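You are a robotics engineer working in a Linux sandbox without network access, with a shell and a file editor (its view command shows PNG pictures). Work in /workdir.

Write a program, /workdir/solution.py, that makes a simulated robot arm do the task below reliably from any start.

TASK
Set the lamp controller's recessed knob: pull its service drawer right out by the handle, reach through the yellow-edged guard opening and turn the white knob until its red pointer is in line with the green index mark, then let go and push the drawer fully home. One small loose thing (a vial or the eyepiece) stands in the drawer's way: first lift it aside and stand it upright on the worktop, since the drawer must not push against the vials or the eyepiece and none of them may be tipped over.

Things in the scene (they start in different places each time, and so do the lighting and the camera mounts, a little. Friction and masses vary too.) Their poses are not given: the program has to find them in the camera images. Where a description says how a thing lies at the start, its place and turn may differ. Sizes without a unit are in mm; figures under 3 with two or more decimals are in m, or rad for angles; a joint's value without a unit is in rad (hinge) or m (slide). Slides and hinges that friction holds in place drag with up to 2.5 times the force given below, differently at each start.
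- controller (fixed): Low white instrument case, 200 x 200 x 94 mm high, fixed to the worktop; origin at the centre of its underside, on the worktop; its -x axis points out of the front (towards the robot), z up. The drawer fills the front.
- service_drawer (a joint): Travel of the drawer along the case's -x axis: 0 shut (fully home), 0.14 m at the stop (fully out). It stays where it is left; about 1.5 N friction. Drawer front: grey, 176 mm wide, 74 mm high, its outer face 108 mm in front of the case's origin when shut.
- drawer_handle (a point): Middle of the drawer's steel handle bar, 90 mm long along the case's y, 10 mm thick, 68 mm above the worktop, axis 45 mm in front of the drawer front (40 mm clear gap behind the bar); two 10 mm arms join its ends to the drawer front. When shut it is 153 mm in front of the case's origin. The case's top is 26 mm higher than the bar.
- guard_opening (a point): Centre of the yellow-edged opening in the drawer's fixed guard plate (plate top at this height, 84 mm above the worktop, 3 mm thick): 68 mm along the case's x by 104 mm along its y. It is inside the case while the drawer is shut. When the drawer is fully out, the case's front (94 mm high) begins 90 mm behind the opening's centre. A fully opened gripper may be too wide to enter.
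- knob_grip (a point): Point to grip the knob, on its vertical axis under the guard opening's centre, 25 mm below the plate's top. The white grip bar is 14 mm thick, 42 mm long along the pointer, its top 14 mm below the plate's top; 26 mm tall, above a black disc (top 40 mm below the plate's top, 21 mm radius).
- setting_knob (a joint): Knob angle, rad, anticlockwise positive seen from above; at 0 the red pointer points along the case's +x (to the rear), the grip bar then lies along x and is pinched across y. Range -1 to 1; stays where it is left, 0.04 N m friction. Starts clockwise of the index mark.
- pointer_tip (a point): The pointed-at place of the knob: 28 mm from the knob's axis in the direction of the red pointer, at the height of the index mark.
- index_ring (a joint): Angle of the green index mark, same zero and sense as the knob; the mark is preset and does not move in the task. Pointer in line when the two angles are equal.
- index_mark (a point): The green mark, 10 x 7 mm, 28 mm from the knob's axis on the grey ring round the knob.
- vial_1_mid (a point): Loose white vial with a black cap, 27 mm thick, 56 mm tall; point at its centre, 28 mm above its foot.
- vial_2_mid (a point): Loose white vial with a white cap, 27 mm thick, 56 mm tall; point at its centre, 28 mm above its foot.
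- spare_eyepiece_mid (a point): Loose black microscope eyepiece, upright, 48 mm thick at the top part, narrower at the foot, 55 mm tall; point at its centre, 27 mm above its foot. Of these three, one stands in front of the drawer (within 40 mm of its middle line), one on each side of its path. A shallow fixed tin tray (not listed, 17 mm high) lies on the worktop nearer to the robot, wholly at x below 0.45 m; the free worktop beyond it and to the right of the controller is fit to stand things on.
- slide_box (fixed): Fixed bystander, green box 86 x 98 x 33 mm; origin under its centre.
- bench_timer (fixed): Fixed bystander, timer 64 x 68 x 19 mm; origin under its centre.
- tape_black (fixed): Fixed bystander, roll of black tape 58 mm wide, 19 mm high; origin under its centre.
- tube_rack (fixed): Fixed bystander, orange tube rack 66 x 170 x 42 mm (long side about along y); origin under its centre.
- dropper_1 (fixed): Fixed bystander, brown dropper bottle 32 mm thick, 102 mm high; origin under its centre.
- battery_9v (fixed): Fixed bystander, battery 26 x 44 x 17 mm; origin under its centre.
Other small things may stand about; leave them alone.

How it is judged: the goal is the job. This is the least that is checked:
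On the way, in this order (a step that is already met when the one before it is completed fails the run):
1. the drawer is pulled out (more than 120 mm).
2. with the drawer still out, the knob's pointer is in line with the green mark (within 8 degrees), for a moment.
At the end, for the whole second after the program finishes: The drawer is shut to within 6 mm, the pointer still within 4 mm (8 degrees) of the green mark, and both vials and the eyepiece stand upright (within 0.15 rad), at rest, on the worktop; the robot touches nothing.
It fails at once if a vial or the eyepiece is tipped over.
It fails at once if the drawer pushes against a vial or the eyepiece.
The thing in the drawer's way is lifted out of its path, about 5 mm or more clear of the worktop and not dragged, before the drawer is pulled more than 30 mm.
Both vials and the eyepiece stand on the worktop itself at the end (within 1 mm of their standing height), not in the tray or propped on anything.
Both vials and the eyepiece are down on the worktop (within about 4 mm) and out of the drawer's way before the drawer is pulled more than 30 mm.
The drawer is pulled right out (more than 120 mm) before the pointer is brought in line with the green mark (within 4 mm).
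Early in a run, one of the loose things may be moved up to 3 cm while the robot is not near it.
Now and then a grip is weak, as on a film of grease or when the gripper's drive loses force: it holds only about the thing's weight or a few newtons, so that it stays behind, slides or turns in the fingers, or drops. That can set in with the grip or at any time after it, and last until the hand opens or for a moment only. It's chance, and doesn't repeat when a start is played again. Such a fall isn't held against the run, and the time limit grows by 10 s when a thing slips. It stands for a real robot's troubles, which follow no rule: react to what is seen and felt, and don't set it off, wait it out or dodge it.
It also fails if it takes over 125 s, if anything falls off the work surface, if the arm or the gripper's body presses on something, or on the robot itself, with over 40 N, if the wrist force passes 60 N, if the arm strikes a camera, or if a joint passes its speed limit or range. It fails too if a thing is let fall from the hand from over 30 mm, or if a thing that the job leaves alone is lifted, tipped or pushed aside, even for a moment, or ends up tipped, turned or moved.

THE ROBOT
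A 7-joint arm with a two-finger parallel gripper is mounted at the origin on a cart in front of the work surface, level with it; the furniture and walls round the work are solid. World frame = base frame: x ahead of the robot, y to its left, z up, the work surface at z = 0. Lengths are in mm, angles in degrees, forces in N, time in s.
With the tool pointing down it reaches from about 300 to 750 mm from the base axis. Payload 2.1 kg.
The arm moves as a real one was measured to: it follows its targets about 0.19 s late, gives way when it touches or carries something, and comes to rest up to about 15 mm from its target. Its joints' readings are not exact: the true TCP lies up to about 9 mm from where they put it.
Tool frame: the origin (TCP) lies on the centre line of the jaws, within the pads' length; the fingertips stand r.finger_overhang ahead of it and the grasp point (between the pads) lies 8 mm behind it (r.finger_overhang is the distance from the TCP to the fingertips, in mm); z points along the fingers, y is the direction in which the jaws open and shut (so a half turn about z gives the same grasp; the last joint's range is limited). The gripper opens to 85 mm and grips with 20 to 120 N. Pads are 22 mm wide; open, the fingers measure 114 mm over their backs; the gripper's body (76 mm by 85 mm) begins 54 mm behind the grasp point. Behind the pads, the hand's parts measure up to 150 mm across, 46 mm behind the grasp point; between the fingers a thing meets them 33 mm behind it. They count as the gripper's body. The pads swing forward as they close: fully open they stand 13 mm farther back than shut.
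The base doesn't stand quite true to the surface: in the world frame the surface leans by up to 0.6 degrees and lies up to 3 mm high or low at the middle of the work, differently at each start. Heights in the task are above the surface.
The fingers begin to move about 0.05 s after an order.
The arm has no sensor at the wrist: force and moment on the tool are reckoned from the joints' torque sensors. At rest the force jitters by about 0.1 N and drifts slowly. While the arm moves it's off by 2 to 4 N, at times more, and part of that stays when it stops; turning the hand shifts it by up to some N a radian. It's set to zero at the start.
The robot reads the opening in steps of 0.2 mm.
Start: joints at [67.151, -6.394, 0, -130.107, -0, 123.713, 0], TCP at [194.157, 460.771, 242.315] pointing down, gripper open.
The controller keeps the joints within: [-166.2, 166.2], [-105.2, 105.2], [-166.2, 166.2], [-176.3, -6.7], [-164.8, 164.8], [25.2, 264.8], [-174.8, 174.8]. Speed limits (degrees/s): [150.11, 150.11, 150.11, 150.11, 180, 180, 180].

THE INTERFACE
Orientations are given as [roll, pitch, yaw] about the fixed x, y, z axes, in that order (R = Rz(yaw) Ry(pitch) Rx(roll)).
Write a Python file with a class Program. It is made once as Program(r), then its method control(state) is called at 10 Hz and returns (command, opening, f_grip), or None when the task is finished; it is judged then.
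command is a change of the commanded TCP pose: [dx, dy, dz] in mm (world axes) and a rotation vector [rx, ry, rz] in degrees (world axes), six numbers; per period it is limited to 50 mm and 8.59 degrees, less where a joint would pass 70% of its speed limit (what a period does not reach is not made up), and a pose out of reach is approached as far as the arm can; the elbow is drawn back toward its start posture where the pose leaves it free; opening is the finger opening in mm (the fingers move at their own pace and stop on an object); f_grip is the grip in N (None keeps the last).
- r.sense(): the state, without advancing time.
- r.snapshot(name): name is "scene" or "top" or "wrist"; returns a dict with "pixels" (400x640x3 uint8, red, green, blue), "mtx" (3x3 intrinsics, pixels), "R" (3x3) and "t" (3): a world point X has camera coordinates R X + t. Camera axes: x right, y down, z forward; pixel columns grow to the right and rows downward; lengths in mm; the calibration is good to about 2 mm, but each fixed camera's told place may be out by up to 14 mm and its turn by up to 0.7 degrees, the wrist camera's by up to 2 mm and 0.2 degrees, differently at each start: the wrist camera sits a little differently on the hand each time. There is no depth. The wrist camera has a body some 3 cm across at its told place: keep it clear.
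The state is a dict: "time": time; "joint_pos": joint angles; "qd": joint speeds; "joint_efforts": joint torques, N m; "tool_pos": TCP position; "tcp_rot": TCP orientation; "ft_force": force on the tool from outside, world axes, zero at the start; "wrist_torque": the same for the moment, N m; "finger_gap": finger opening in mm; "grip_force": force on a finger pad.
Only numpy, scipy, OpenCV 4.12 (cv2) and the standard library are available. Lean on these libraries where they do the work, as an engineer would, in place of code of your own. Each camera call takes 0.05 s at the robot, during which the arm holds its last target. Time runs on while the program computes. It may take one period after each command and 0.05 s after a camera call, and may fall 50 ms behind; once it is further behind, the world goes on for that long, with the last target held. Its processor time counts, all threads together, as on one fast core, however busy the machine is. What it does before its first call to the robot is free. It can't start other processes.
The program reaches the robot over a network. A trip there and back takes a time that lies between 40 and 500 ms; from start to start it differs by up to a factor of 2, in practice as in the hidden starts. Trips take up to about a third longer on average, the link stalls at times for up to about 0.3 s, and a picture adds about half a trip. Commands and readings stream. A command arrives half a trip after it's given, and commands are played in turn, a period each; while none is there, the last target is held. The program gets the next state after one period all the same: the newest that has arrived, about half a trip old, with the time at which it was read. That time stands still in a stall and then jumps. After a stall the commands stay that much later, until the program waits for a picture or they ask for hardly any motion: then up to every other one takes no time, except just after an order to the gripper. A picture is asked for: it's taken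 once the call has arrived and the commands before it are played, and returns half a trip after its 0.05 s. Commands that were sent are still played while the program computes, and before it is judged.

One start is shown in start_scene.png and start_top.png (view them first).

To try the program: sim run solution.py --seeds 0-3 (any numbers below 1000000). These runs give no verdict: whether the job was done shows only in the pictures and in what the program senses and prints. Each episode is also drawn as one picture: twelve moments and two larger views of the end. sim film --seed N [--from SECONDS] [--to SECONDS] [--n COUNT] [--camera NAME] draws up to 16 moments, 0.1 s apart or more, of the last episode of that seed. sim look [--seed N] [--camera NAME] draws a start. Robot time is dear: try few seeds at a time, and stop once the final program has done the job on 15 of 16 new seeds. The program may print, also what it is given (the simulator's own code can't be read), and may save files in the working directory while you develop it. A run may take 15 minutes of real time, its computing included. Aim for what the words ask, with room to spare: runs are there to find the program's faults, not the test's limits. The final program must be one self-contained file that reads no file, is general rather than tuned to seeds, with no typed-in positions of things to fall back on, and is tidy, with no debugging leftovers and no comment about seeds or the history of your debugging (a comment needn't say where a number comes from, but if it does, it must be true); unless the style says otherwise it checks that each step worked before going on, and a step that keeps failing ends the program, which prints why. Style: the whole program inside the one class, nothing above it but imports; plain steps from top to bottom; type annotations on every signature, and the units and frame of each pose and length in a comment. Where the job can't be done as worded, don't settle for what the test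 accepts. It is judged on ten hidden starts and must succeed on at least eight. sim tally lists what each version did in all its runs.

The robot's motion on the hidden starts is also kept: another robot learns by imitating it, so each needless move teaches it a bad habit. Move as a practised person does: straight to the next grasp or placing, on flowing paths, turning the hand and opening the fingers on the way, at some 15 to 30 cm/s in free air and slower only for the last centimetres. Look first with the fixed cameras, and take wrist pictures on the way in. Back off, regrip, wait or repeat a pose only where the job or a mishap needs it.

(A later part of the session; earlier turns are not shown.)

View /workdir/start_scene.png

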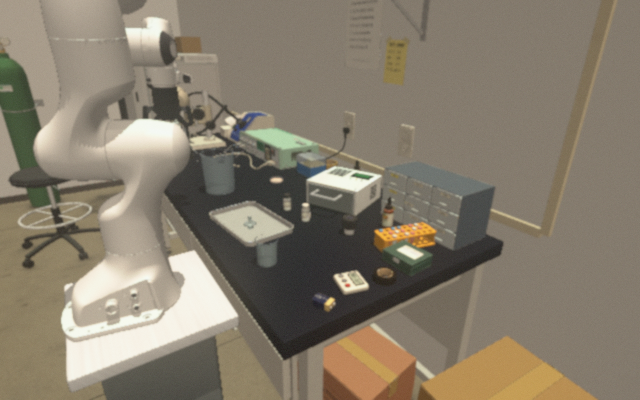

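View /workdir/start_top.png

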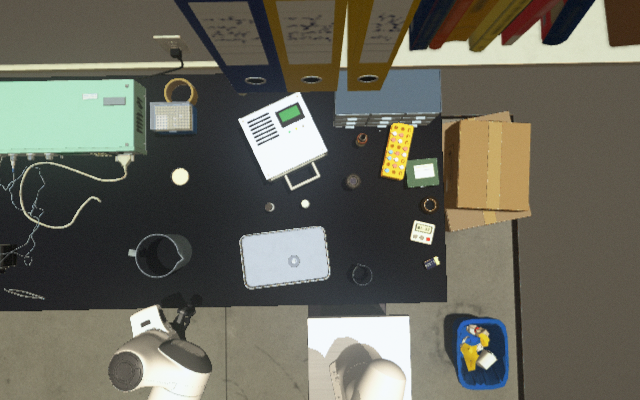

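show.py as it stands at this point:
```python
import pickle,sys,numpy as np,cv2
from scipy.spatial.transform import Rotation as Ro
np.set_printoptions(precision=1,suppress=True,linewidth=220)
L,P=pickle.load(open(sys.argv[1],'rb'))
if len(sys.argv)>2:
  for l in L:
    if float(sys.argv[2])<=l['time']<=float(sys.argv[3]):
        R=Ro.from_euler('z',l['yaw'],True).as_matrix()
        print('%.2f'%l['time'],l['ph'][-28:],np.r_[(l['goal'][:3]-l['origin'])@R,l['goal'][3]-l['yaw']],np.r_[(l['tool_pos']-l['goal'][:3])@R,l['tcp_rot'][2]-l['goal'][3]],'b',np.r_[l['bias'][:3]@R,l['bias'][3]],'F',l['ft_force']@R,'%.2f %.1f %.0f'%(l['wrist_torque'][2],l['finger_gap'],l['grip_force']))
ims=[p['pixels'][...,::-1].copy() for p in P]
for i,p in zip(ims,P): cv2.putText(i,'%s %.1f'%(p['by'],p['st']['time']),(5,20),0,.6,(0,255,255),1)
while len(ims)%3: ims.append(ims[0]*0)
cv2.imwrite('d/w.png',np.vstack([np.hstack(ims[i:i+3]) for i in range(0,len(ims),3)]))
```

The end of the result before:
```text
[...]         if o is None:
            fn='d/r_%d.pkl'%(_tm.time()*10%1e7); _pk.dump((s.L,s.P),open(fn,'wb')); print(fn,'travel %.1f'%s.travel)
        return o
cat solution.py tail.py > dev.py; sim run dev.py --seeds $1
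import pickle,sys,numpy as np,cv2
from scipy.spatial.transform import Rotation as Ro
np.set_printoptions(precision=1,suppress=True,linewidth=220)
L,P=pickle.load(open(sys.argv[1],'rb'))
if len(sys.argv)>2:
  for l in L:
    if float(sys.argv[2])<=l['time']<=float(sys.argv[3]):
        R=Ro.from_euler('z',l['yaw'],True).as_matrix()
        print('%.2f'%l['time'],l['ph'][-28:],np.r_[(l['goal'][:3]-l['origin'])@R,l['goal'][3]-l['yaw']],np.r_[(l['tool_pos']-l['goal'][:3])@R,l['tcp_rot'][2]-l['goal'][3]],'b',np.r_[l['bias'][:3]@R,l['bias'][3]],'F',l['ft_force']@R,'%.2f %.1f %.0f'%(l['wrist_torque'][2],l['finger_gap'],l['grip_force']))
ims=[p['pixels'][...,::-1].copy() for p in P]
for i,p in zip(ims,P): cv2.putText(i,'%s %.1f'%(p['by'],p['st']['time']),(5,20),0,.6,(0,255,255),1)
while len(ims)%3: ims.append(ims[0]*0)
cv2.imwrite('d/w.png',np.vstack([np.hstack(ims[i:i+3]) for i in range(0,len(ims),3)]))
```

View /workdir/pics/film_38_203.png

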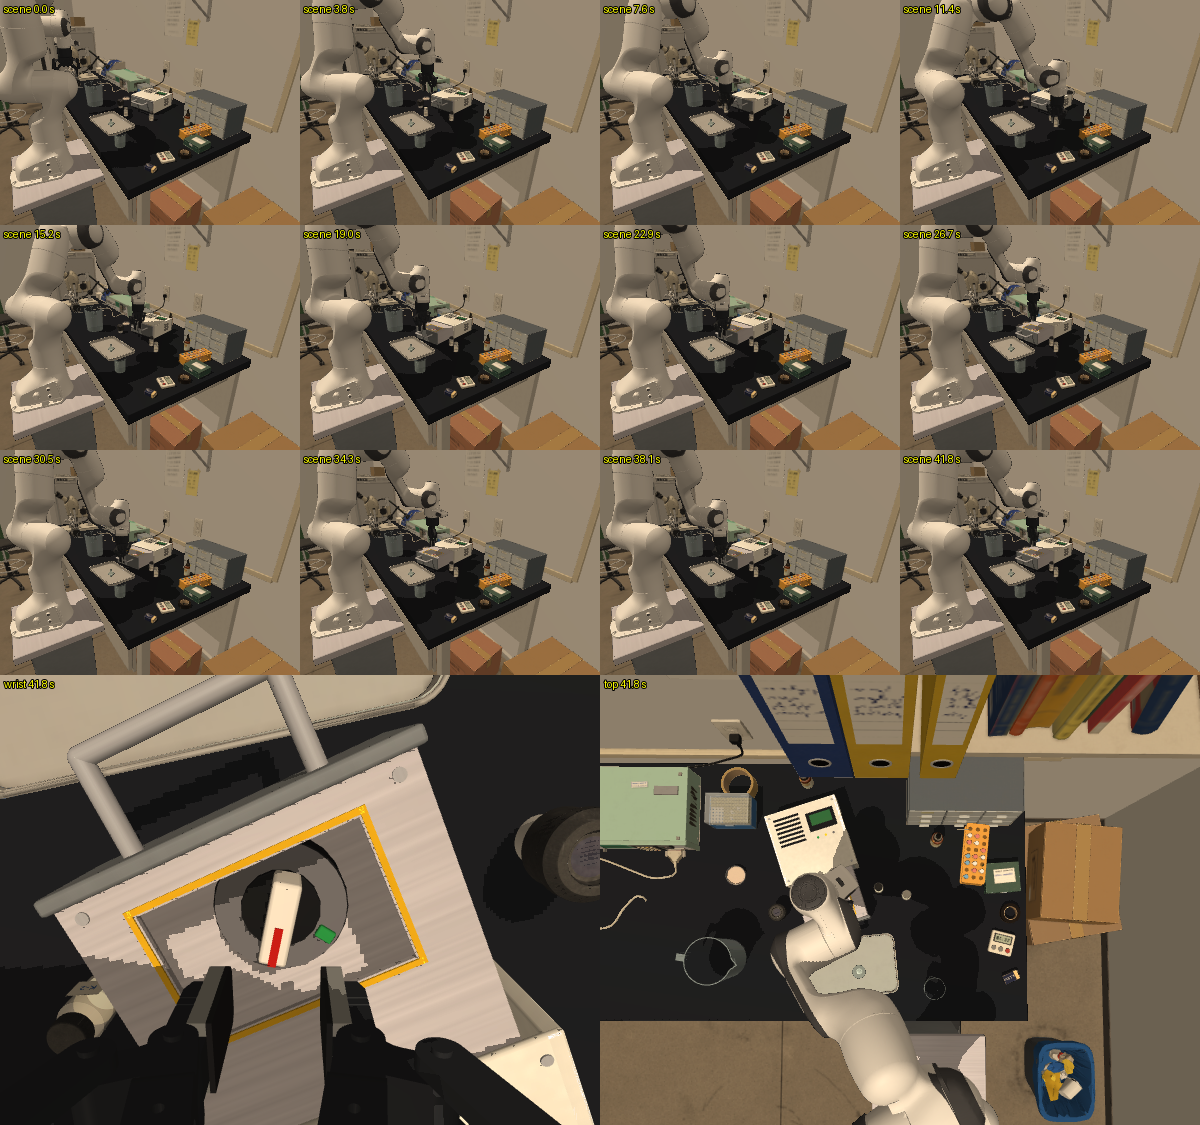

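```bash
cd /workdir && sed -n 255,530p solution.py
```

```bash
cd /workdir && sed 's/TRIES = 4/TRIES = 1/' solution.py | cat - tail.py > dev.py; sim run dev.py --seeds 203
```

```text
        touch = self.HANDLE - [16, 0, 0]  # TCP with the fingers against the shut drawer's bar, case frame, mm
        start = touch - [self.travel + 16, 0, 0]  # TCP just in front of the open drawer's bar, case frame, mm
        yield from self.move(*self.rise(120), (self.pose(start + [0, 0, 52], 0), self.FAST),
                             (self.pose(start, 0), self.NEAR), (self.pose(touch - [15, 0, 0], 0), self.NEAR),
                             (self.pose(touch + [15, 0, 0], 0), self.SLOW), gap=0.0)
        for _ in range(self.TRIES):
            yield from self.settle()
            reached = self.to_case(self.state["tool_pos"])[0]  # case frame, mm
            stopped = self.to_case(self.goal[:3])[0] - reached > 10
            if stopped and reached > touch[0] - 4:
                break
            yield from self.move((self.goal + np.r_[self.turn(self.yaw) @ [7, 0, 0], 0], self.SLOW))
        else:
            raise self.Failed(f"the drawer stopped {touch[0] - reached:.0f} mm short of home")
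        yield from self.move((self.pose(touch - [18, 0, 0], 0), self.NEAR),
                             (self.pose(touch + [-22, 0, 50], 0), self.NEAR))

    # ------------------------------------------------------------------ planning

    def in_the_way(self, thing: dict) -> bool:
        """Whether the drawer, or the hand in front of it, would meet the thing."""
        x, y, _ = thing["foot"]  # case frame, mm
        radius = self.RADIUS[thing["kind"]]
        return abs(y) < self.HALF_WIDTH + radius + 4 and x > self.HANDLE[0] - self.TRAVEL - 55 - radius

    def grip_place(self, thing: dict) -> np.ndarray:
        """The point under the TCP for gripping the thing (case frame, mm): off centre if the handle is close."""
        x, y, _ = thing["foot"]
        crowded = np.clip(x - self.HANDLE[0] + 30, 0, 7) if abs(y) < 80 else 0.0
        return np.array([x - crowded, y, 0.0])

    def plan_route(self, thing: dict) -> tuple[list, float]:
        """Returns the corners of a route to a free place (case frame, mm) and the extra lift it needs, mm.

        A low route past the other things is preferred, so that a thing which slips has not far to fall.
        """
        radius, start = self.RADIUS[thing["kind"]], thing["foot"][:2]  # mm; case frame, mm
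        cells = np.dstack(np.indices(self.clutter.shape)[::-1]) * self.MAP_STEP + self.MAP_CORNER  # case frame, mm
        world = self.to_world(np.dstack([cells, np.zeros(self.clutter.shape)]))
        handle = (np.abs(cells[..., 0] + 135) < 40) & (np.abs(cells[..., 1]) < 65)
        tray = world[..., 0] < self.TRAY_END
        # Room round the carried thing, mm: the tray passes under it, but tall clutter reaches the hand's body.
        room = np.min([ndimage.distance_transform_edt(~(self.clutter & part)) * self.MAP_STEP + extra
                       for part, extra in ((tray, 8), (handle, 0), (~tray & ~handle, -35))]
                      + [np.linalg.norm(cells - other["foot"][:2], axis=-1) - self.RADIUS[other["kind"]] - 4
                         for other in self.things if other is not thing], axis=0) - radius

        def passable(a: np.ndarray, b: np.ndarray) -> np.ndarray:
            line = a[..., None, :] + np.linspace(0, 1, 16)[:, None] * (b - a)[..., None, :]
            index = np.rint((line - self.MAP_CORNER) / self.MAP_STEP).astype(int)
            at_start = np.abs(line - start).max(axis=-1) < 15
            return (at_start | (room[index[..., 1], index[..., 0]] > 16)).all(axis=-1)

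        cells, world, clear = cells[::5, ::5], world[::5, ::5], room[::5, ::5]
        fit = ((np.abs(cells[..., 1]) > self.HALF_WIDTH + radius + 25) & (clear > 40)
               & (world[..., 0] > 400) & (np.hypot(world[..., 0], world[..., 1]) < 660))
        if not fit.any():
            raise self.Failed("there is no free place on the worktop")
        spots = cells[fit]
        # Costs are in mm of route: roomy places beyond the tray and on the right are preferred.
        penalty = (4 * np.maximum(self.TRAY_END + radius - world[fit][:, 0], 0) + 300 * (spots[:, 1] > 0)
                   - 2 * np.minimum(clear[fit], 55))
        direct = np.linalg.norm(spots - start, axis=1) + penalty
        order = np.argsort(direct)[:150]
        spots, penalty, direct = spots[order], penalty[order], direct[order]
        bends = cells[:, ::2][np.linalg.norm(cells[:, ::2] - start, axis=-1) < 170][::2]
        bends = np.r_[[start], bends[passable(start, bends)]]
        cost = np.linalg.norm(bends - start, axis=1)[:, None] + np.linalg.norm(spots - bends[:, None], axis=2) + penalty
        cost[1:] += 15
        cost[~passable(bends[:, None], spots[None])] = np.inf
        bend, spot = np.unravel_index(cost.argmin(), cost.shape)
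        if cost[bend, spot] > direct[0] + 220:
            return [spots[0]], 60.0
        return ([bends[bend], spots[spot]] if bend else [spots[spot]]), 0.0

    # ------------------------------------------------------------------ moves

    def rise(self, height: float) -> list:
        """The leg, if one is needed, that takes the TCP straight up to this height above the worktop, mm."""
        short = height - self.to_case(self.goal[:3])[2]
        return [(self.goal + [0, 0, short, 0], self.FAST)] if short > 1 else []

    def move(self, *legs: tuple, track: bool = False, gap: Optional[float] = None) -> Generator:
        """Follows legs of (pose, speed in mm/s) with rounded corners; the fingers go to gap, mm, on the way."""
        poses, times = [self.goal], [0.0]
        for pose, speed in legs:
            change = pose - poses[-1]
            times.append(times[-1] + max(np.linalg.norm(change[:3]) / speed, abs(change[3]) / self.TURN_RATE, 0.01))
            poses.append(pose)
        clock = np.arange(-2, np.ceil(times[-1] / self.PERIOD) + 4) * self.PERIOD
        kernel = np.array([1, 2, 2, 1]) / 6
        path = [np.convolve(np.interp(clock, times, axis), kernel, "valid") for axis in np.transpose(poses)]
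        for count, goal in enumerate(np.transpose(path)):
            if gap is not None and (len(legs) == 1 or count * self.PERIOD > times[1] + 0.2):
                self.gap = gap
            yield self.step(goal, track)

    def hold(self, periods: int, track: bool = False) -> Generator:
        for _ in range(periods):
            yield self.step(self.goal, track)

    def settle(self) -> Generator:
        """Holds until the readings show that the last move has ended."""
        began = self.state["time"]
        readings = []
        for _ in range(20):
            yield from self.hold(1)
            readings.append((self.state["time"], self.state["tool_pos"]))
            earlier = [place for time, place in readings if time < self.state["time"] - 0.15]
            if earlier and self.state["time"] > began + 0.6 and np.linalg.norm(readings[-1][1] - earlier[-1]) < 1.0:
                return

    def enter(self, above: np.ndarray, depth: float, slack: float) -> Generator:
        """Goes through the pose above and straight down by depth, mm, to within slack, mm, across the jaws."""
        yield from self.move((above, self.NEAR), (above - [0, 0, depth, 0], self.SLOW), track=True)
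        for _ in range(15):
            along, across, _ = (self.state["tool_pos"] - self.goal[:3]) @ self.turn(self.goal[3])
            if abs(across) < slack and abs(along) < 5:
                return
            yield from self.hold(1, track=True)

    def close_on(self, width: float) -> Generator:
        """Closes the fingers; returns whether they are at their place and on something of this width, mm."""
        self.gap = 0.0
        start, gaps = self.state["finger_gap"], []
        for _ in range(25):
            yield from self.hold(1)
            gaps.append(self.state["finger_gap"])
            if gaps[-1] < start - 3 and (self.state["grip_force"] > 12 or np.ptp(gaps[-5:]) < 0.5):
                break
        return self.holds(width) and self.state["tool_pos"][2] - self.goal[2] < 8

    def holds(self, width: float) -> bool:
        """Whether the fingers' opening fits a thing of this width, mm."""
        return abs(self.state["finger_gap"] + 1.5 - width) < 5

    def release(self, gap: float, periods: int = 3) -> Generator:
        """Opens the fingers to gap, mm."""
        self.gap = gap
        yield from self.hold(periods)

    def set_down(self, clearance: float) -> Generator:
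        """Lowers a gripped thing that is clearance, mm, above the worktop until it stands."""
        if clearance < 1:
            return
        unloaded = self.state["ft_force"][2]  # N
        yield from self.move((self.goal - [0, 0, max(clearance - 5, 0), 0], self.SLOW),
                             (self.goal - [0, 0, clearance + 7, 0], 35.0))
        yield from self.settle()
        if self.state["tool_pos"][2] - self.goal[2] < 3 and self.state["ft_force"][2] - unloaded < 3.5:
            # No touch is felt: either it is not quite down, or it slides up in a weak grip. One more step covers both.
            yield from self.move((self.goal - [0, 0, 5, 0], 35.0))
            yield from self.hold(2)

    # ------------------------------------------------------------------ servo

    def step(self, goal: np.ndarray, track: bool) -> tuple:
        """The command for one period. With track, the bias learns from how far the arm is beside its trail."""
        before = self.goal + self.bias
        passed = self.trail[:5]  # the late reading belongs somewhere along these
        under_way = np.ptp(passed[:, :3], axis=0).max() > 1 or np.ptp(self.trail[:, :3], axis=0).max() < 1
        if track and under_way:
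            fine = ndimage.zoom(passed, (8, 1), order=1)
            errors = fine[:, :4] - self.measured()
            nearest = (np.linalg.norm(errors, axis=1) + 0.002 * np.abs(np.arange(len(fine)) - 20)).argmin()
            if abs(errors[nearest, 2]) < 6:
                wanted = fine[nearest, 4:6] + errors[nearest, :2]
                self.bias[:2] = np.clip(self.bias[:2] + 0.12 * (wanted - self.bias[:2]), -10, 10)
        self.goal = goal
        self.trail = np.r_[self.trail[1:], [np.r_[goal, self.bias]]]
        aim = goal + self.bias
        lead = self.lead(aim - before)
        place, attitude = aim[:3] + lead[:3], Rotation.from_rotvec(lead[3:], degrees=True) * self.attitude(aim[3])
        command = np.r_[place - self.sent[0], (attitude * self.sent[1].inv()).as_rotvec(degrees=True)]
        command[3:] *= 8.5 / max(8.5, np.linalg.norm(command[3:]))
        self.sent = (place, Rotation.from_rotvec(command[3:], degrees=True) * self.sent[1])
        return command, self.gap, self.grip

    def lead(self, motion: np.ndarray) -> np.ndarray:
        """How far to aim past a pose that changes by motion in this period, for the arm to stay on its path.

        Returns a shift (mm) and a rotation vector (degrees) in the world frame.
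        """
        frame, place, columns = Rotation.identity(), np.zeros(3), []
        for (length, offset, twist), angle in zip(self.LINKS, self.state["joint_pos"]):
            place = place + frame.apply([length, 0, 0])
            frame = frame * Rotation.from_euler("XZ", [twist, angle], degrees=True)
            axis = frame.apply([0, 0, 1])
            place = place + offset * axis
            columns.append(np.r_[np.cross(axis, self.state["tool_pos"] - place) / 1000, axis])
        jacobian = np.transpose(columns)  # m and rad per rad
        inverse = np.linalg.pinv(jacobian)
        elbow_drift = -0.06 * np.radians(self.state["joint_pos"][2]) * (np.eye(7) - inverse @ jacobian)[:, 2]
        turns = inverse @ np.r_[motion[:3] / 1000, 0, 0, np.radians(motion[3])] + elbow_drift  # rad
        self.headings = np.clip(self.headings + np.degrees(turns) / 0.15, -1, 1)
        spring = np.diag(self.JOINT_SPRING) + jacobian.T * self.TOOL_SPRING @ jacobian
        damping = np.diag(self.JOINT_DAMPING) + jacobian.T * self.TOOL_DAMPING @ jacobian
        speeds = turns / self.PERIOD
        torques = self.FRICTION * self.headings - self.LOAD + damping @ speeds
        ahead = jacobian @ (np.linalg.solve(spring, torques) - self.LAG * speeds)
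        return np.r_[ahead[:3] * 1000, np.degrees(ahead[3:])]

    # ------------------------------------------------------------------ frames and pictures

    @staticmethod
    def turn(angle: float) -> np.ndarray:
        """The matrix of a turn about z, degrees."""
        return Rotation.from_euler("z", angle, degrees=True).as_matrix()

    @staticmethod
    def attitude(yaw: float) -> Rotation:
        """The tool pointing down with this yaw, world frame, degrees."""
        return Rotation.from_euler("xyz", [180.0, 0.0, yaw], degrees=True)

    def to_world(self, point: Any) -> np.ndarray:
        """Case frame to world frame, mm."""
        return np.asarray(point, float) @ self.turn(self.yaw).T + self.origin

    def to_case(self, point: Any) -> np.ndarray:
        """World frame to case frame, mm."""
        return (np.asarray(point, float) - self.origin) @ self.turn(self.yaw)

    def pose(self, point: Any, turn: float) -> np.ndarray:
        """The pose for a TCP point (case frame, mm) and a yaw relative to the case, degrees."""
        return np.r_[self.to_world(point), self.yaw + turn]

    def measured(self) -> np.ndarray:
        """The pose as the arm reads it."""
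        return np.r_[self.state["tool_pos"], self.state["tcp_rot"][2]]

    def picture(self, name: str) -> dict:
        """A snapshot, with the camera's place "eye" (world frame, mm) and "tones" that lift the shadows."""
        shot = dict(self.r.snapshot(name))
        shot["eye"] = -shot["R"].T @ shot["t"]
        shot["tones"] = cv2.GaussianBlur(np.sqrt(shot["pixels"].astype(np.float32)), (0, 0), 0.7)
        self.trail[:] = self.trail[-1]
        self.state = self.r.sense()
        return shot

    def plan_view(self, shot: dict, frame: tuple, corner: Any, size: tuple, step: float) -> np.ndarray:
        """The level plane from corner (mm) in frame (world origin, yaw), at step mm per cell; columns along x."""
        axes = self.turn(frame[1])
        first = shot["R"] @ (frame[0] + axes @ corner) + shot["t"]
        homography = shot["mtx"] @ np.c_[shot["R"] @ axes[:, :2] * step, first]
        return cv2.warpPerspective(shot["pixels"], homography, (int(size[0] / step), int(size[1] / step)),
                                   flags=cv2.WARP_INVERSE_MAP | cv2.INTER_LINEAR)

    # ------------------------------------------------------------------ the top camera

    def find_case(self, top: dict) -> tuple[np.ndarray, float]:
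        """Matches the white lid and the handle; returns the case's origin (world frame, mm) and yaw, degrees."""
        corner, step, half = np.array([300.0, -450.0, 94.0]), 3.0, 56  # world frame, mm; mm per cell; cells
        view = self.plan_view(top, (np.zeros(3), 0.0), corner, (750, 1150), step)
        view = np.minimum(view.min(axis=2), 180).astype(np.float32)
        cells = np.dstack(np.meshgrid(*[np.arange(-half, half + 1) * step] * 2))

        def match(yaw: float) -> tuple:
            x, y = np.moveaxis(cells @ self.turn(yaw)[:2, :2], -1, 0)  # case frame, mm
            y = np.abs(y)
            white = ((np.abs(x) < 101) & (y < 101)) | ((x < 0) & (x > -157) & (y < 49) & ((x < -147) | (y > 39)))
            rim = (x < 125) & (x > -168) & (y < 125)
            model = cv2.GaussianBlur(np.where(rim, white - white[rim].mean(), 0).astype(np.float32), (0, 0), 0.7)
            _, score, _, cell = cv2.minMaxLoc(cv2.matchTemplate(view, model, cv2.TM_CCORR))
            return score / model[model > 0].sum(), yaw, tuple(corner[:2] + step * (np.array(cell) + half))

        _, yaw, centre = max(match(rough) for rough in np.arange(-42.0, 45.0, 6.0))
        bearing = np.degrees(np.arctan2(centre[1], centre[0]))
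        yaw = bearing + (yaw - bearing + 45) % 90 - 45  # the front is the side towards the robot
        contrast, yaw, centre = max(match(fine) for fine in yaw + np.arange(-5.0, 5.1))
        if contrast < 60:
            raise self.Failed("the controller is not in the top picture")
        return np.r_[centre, 0.0], yaw

    def map_worktop(self, top: dict) -> tuple[list, np.ndarray]:
        """Returns the loose things near the drawer and a map of all else that stands on the dark worktop."""
        view = self.plan_view(top, self.top_frame, np.r_[self.MAP_CORNER, 45.0], self.MAP_SIZE, self.MAP_STEP)
```

```text
seed 203: ran (21.4 s, 0.06 s of it while the program computed)
  peaks (forces smoothed over 0.04 s; joint_speed as a share of its limit): {'wrist_N': 11.02, 'joint_speed': 0.52}
  printed:
      2.8 search locate_case [  9.3 -28.2   0. ] 1.94
      2.8 refine [ 2.2 -0.4 -4.5] 0.6
      2.8 search locate_thing [-2.3 -5.1  0. ] 1.94
      2.8 search locate_thing [-3.6  1.7  0. ] 2.04
      2.8 search locate_thing [-5.8 -3.   0. ] 1.18
      2.8 yaw 20 [('vial', array([-176.3, -138.1])), ('vial', array([-226.6,   29.7])), ('eyepiece', array([-151.8,  153. ]))]
      4.5 search locate_thing [-2.   2.8  0. ] 2.29
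      6.2 closed True 25.668 30.15206102107186 [-1.5 -0.9  0.4] [-0.8  0.7 -0.1]
      7.3 foot 20.570996606927025
      9.5 foot 20.568114778118897
     11.0 settled [-229.9 -198.9   31.6] [0.1 1.1 9.2] [-2.7  1.4  3. ]
     11.5 after [array([-176.3, -138.1]), array([-229.9, -198.9]), array([-151.8,  153. ])]
    The vial was carried 21 mm clear of the worktop and stands aside.
     14.0 search pull_drawer [-5.6 -1.4  0. ] 2.10
     15.7 closed True 8.28 52.475963830947876 [-1.4 -2.6  0.2] [0.3 1.4 0.8]
     19.9 search locate_case [2.1 4.8 0. ] 1.08
     19.9 search pull_drawer [-59.8   3.2   0. ] 1.65
    The drawer is only 130 mm out; pulling again.
    Stopped: the drawer did not come right out.
    d/r_2220380.pkl travel 129.8
seed 203 drawn, picture: /workdir/pics/film_39_203.png
1 run
```

```bash
cd /workdir && python3 show.py d/r_2220380.pkl 15 20; ls d/*.pkl | wc -l
```

View /workdir/d/w.png

```text
15.17 rawer/close_on/close_on/hold [-153.   -0.   68.  -90.] [-1.9 -3.1 13.1  0.1] b [ 0.8 -0.6  0.   0. ] F [1.  2.5 0.2] 0.28 33.9 0
15.32 rawer/close_on/close_on/hold [-153.   -0.   68.  -90.] [-1.9 -3.3  3.3  0.1] b [ 0.8 -0.6  0.   0. ] F [ 1.5  2.  -0.9] 0.22 33.9 0
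15.42 rawer/close_on/close_on/hold [-153.   -0.   68.  -90.] [-2.  -3.2  0.6  0.1] b [ 0.8 -0.6  0.   0. ] F [ 2.2  1.9 -0.7] 0.22 33.9 0
15.51 rawer/close_on/close_on/hold [-153.   -0.   68.  -90.] [-1.8 -3.   0.1  0.1] b [ 0.8 -0.6  0.   0. ] F [ 1.7  1.5 -0.5] 0.19 24.4 0
15.56 rawer/close_on/close_on/hold [-153.   -0.   68.  -90.] [-1.7 -2.8  0.1  0.1] b [ 0.8 -0.6  0.   0. ] F [ 1.5  1.3 -0.4] 0.15 17.0 0
15.71 job/pull_drawer/move [-155.7   -0.    68.   -90. ] [ 1.3 -2.6  0.2  0.1] b [ 0.8 -0.6  0.   0. ] F [0.3 1.4 0.8] -0.02 8.3 52
15.80 job/pull_drawer/move [-163.7   -0.    68.   -90. ] [ 9.3 -2.6  0.2  0.1] b [ 0.8 -0.6  0.   0. ] F [-0.   1.5  2.5] -0.02 8.3 53
15.92 job/pull_drawer/move [-177.    0.   68.  -90.] [22.6 -2.6  0.2  0. ] b [ 0.8 -0.6  0.   0. ] F [-0.1  1.5  2.1] 0.04 8.3 53
15.99 job/pull_drawer/move [-193.   -0.   68.  -90.] [38.6 -2.6  0.2 -0. ] b [ 0.8 -0.6  0.   0. ] F [0.1 1.2 2.3] 0.05 8.3 52
16.12 job/pull_drawer/move [-209.   -0.   68.  -90.] [54.6 -2.6  0.2 -0.1] b [ 0.8 -0.6  0.   0. ] F [0.3 1.3 2.4] 0.12 8.3 52
16.21 job/pull_drawer/move [-225.   -0.   68.  -90.] [70.6 -2.6  0.2 -0.1] b [ 0.8 -0.6  0.   0. ] F [0.5 1.3 1.7] 0.11 8.3 52
16.31 job/pull_drawer/move [-241.    0.   68.  -90.] [86.6 -2.5  0.3 -0.2] b [ 0.8 -0.6  0.   0. ] F [ 2.5  1.5 -1.2] 0.11 8.3 52
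16.38 job/pull_drawer/move [-255.9   -0.    68.   -90. ] [101.4  -2.5   0.3  -0.2] b [ 0.8 -0.6  0.   0. ] F [ 4.8  1.7 -2.5] 0.15 8.3 52
16.52 job/pull_drawer/move [-268.1   -0.    68.   -90. ] [109.7  -2.2   0.3  -0.2] b [ 0.8 -0.6  0.   0. ] F [ 6.7  1.3 -4. ] 0.12 8.3 52
16.62 job/pull_drawer/move [-277.4    0.    68.   -90. ] [108.1  -1.9   0.3  -0.2] b [ 0.8 -0.6  0.   0. ] F [ 5.7  1.2 -4.7] 0.12 8.3 52
16.68 job/pull_drawer/move [-284.8   -0.    68.   -90. ] [107.5  -1.6   0.3  -0.2] b [ 0.8 -0.6  0.   0. ] F [ 5.1  2.  -5. ] 0.16 8.3 52
16.68 job/pull_drawer/move [-291.8   -0.    68.   -90. ] [114.5  -1.6   0.3  -0.2] b [ 0.8 -0.6  0.   0. ] F [ 5.1  2.  -5. ] 0.16 8.3 52
16.92 job/pull_drawer/move [-298.4   -0.    68.   -90. ] [83.2 -0.3  0.2 -0.2] b [ 0.8 -0.6  0.   0. ] F [ 6.1  2.3 -5.2] 0.15 8.3 51
17.02 job/pull_drawer/move [-303.5   -0.    68.   -90. ] [71.7  0.2  0.2 -0.2] b [ 0.8 -0.6  0.   0. ] F [ 5.2  2.4 -5.5] 0.12 8.3 51
17.12 job/pull_drawer/move [-306.2    0.    68.   -90. ] [58.2  0.8  0.2 -0.2] b [ 0.8 -0.6  0.   0. ] F [ 5.2  2.5 -5.4] 0.12 8.3 52
17.18 job/pull_drawer/move [-307.    0.   68.  -90.] [51.4  1.   0.1 -0.2] b [ 0.8 -0.6  0.   0. ] F [ 5.2  2.5 -5.4] 0.10 8.3 52
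17.27 job/pull_drawer/move [-305.3    0.    68.   -90. ] [39.7  1.4  0.1 -0.2] b [ 0.8 -0.6  0.   0. ] F [ 5.8  1.9 -4.2] 0.04 8.3 52
17.43 job/pull_drawer/move [-302.    0.   68.  -90.] [23.7  1.8  0.1 -0.2] b [ 0.8 -0.6  0.   0. ] F [ 5.   3.8 -4.9] 0.20 8.3 52
17.46 job/pull_drawer/move [-298.7    0.    68.   -90. ] [18.   1.9  0.1 -0.2] b [ 0.8 -0.6  0.   0. ] F [ 5.4  3.4 -5.1] 0.16 8.3 52
17.62 job/pull_drawer/move [-297.    0.   68.  -90.] [ 6.1  2.3  0.1 -0.1] b [ 0.8 -0.6  0.   0. ] F [ 5.1  3.3 -3.8] 0.11 8.3 52
17.73 job/pull_drawer/release/hold [-297.    0.   68.  -90.] [ 2.1  2.4  0.  -0.1] b [ 0.8 -0.6  0.   0. ] F [ 8.9  3.3 -4.8] 0.04 8.3 52
17.81 job/pull_drawer/release/hold [-297.    0.   68.  -90.] [ 2.2  2.5  0.  -0.1] b [ 0.8 -0.6  0.   0. ] F [ 6.6  1.8 -3. ] -0.04 8.3 52
17.91 job/pull_drawer/release/hold [-297.    0.   68.  -90.] [ 2.2  2.5  0.1 -0.1] b [ 0.8 -0.6  0.   0. ] F [ 6.3  2.1 -3.2] -0.01 8.3 52
18.00 job/pull_drawer/move [-297.     0.    72.3  -90. ] [ 2.3  2.5 -4.3 -0.1] b [ 0.8 -0.6  0.   0. ] F [ 5.2  1.9 -3.1] -0.01 8.3 52
18.11 job/pull_drawer/move [-297.     0.    85.3  -90. ] [  2.3   2.5 -17.2  -0.1] b [ 0.8 -0.6  0.   0. ] F [ 4.3  2.  -2.4] 0.05 8.3 52
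18.18 job/pull_drawer/move [-294.9    0.   103.1  -88.8] [  0.2   2.4 -35.3  -1.4] b [ 0.8 -0.6  0.   0. ] F [ 2.2  2.4 -0.7] 0.27 13.0 0
18.32 job/pull_drawer/move [-288.8    0.   117.6  -85. ] [ -6.6   2.3 -49.8  -5.1] b [ 0.8 -0.6  0.   0. ] F [ 1.7  2.6 -1.3] 0.28 29.8 0
18.41 job/pull_drawer/move [-278.5    0.   124.3  -78.8] [-16.8   2.4 -56.3 -11.4] b [ 0.8 -0.6  0.   0. ] F [ 1.6  2.7 -0.9] 0.29 30.0 0
18.51 job/pull_drawer/move [-266.1    0.   127.2  -71.2] [-29.    2.4 -59.1 -18.9] b [ 0.8 -0.6  0.   0. ] F [ 1.8  2.8 -1.1] 0.31 30.0 0
18.62 job/pull_drawer/move [-253.8    0.   130.1  -63.8] [-41.    2.4 -60.8 -26.4] b [ 0.8 -0.6  0.   0. ] F [ 1.8  2.3 -1.7] 0.26 30.0 0
18.72 job/pull_drawer/move [-241.4   -0.   133.   -56.2] [-53.5   2.5 -59.1 -33.9] b [ 0.8 -0.6  0.   0. ] F [ 1.2  2.3 -1.9] 0.25 30.0 0
18.79 job/pull_drawer/move [-229.1   -0.   135.9  -48.8] [-65.7   2.5 -55.  -40.9] b [ 0.8 -0.6  0.   0. ] F [ 1.3  2.4 -2.1] 0.26 30.0 0
18.92 job/pull_drawer/move [-216.8   -0.   138.7  -41.2] [-75.    2.5 -40.5 -45.6] b [ 0.8 -0.6  0.   0. ] F [ 0.9  3.2 -1.1] 0.35 30.0 0
19.02 job/pull_drawer/move [-205.1   -0.   141.5  -34.2] [-80.2   2.7 -29.7 -48.4] b [ 0.8 -0.6  0.   0. ] F [ 0.6  2.3 -0.9] 0.24 30.0 0
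19.12 job/pull_drawer/move [-196.2   -0.   143.6  -28.8] [-79.9   2.7 -22.4 -47.9] b [ 0.8 -0.6  0.   0. ] F [-0.7  3.1 -0.5] 0.30 30.0 0
19.21 job/pull_drawer/move [-191.4   -0.   144.7  -25.8] [-75.4   2.2 -17.7 -44.6] b [ 0.8 -0.6  0.   0. ] F [-0.   2.7 -1.4] 0.26 30.0 0
19.32 job/pull_drawer/move [-190.   -0.  145.  -25.] [-63.7   1.7 -13.8 -37. ] b [ 0.8 -0.6  0.   0. ] F [-0.6  1.9 -0.6] 0.20 30.0 0
19.42  [-190.   -0.  145.  -25.] [-52.8   1.5 -11.8 -30.3] b [ 0.8 -0.6  0.   0. ] F [-0.   2.1 -0.3] 0.20 30.0 0
18
```

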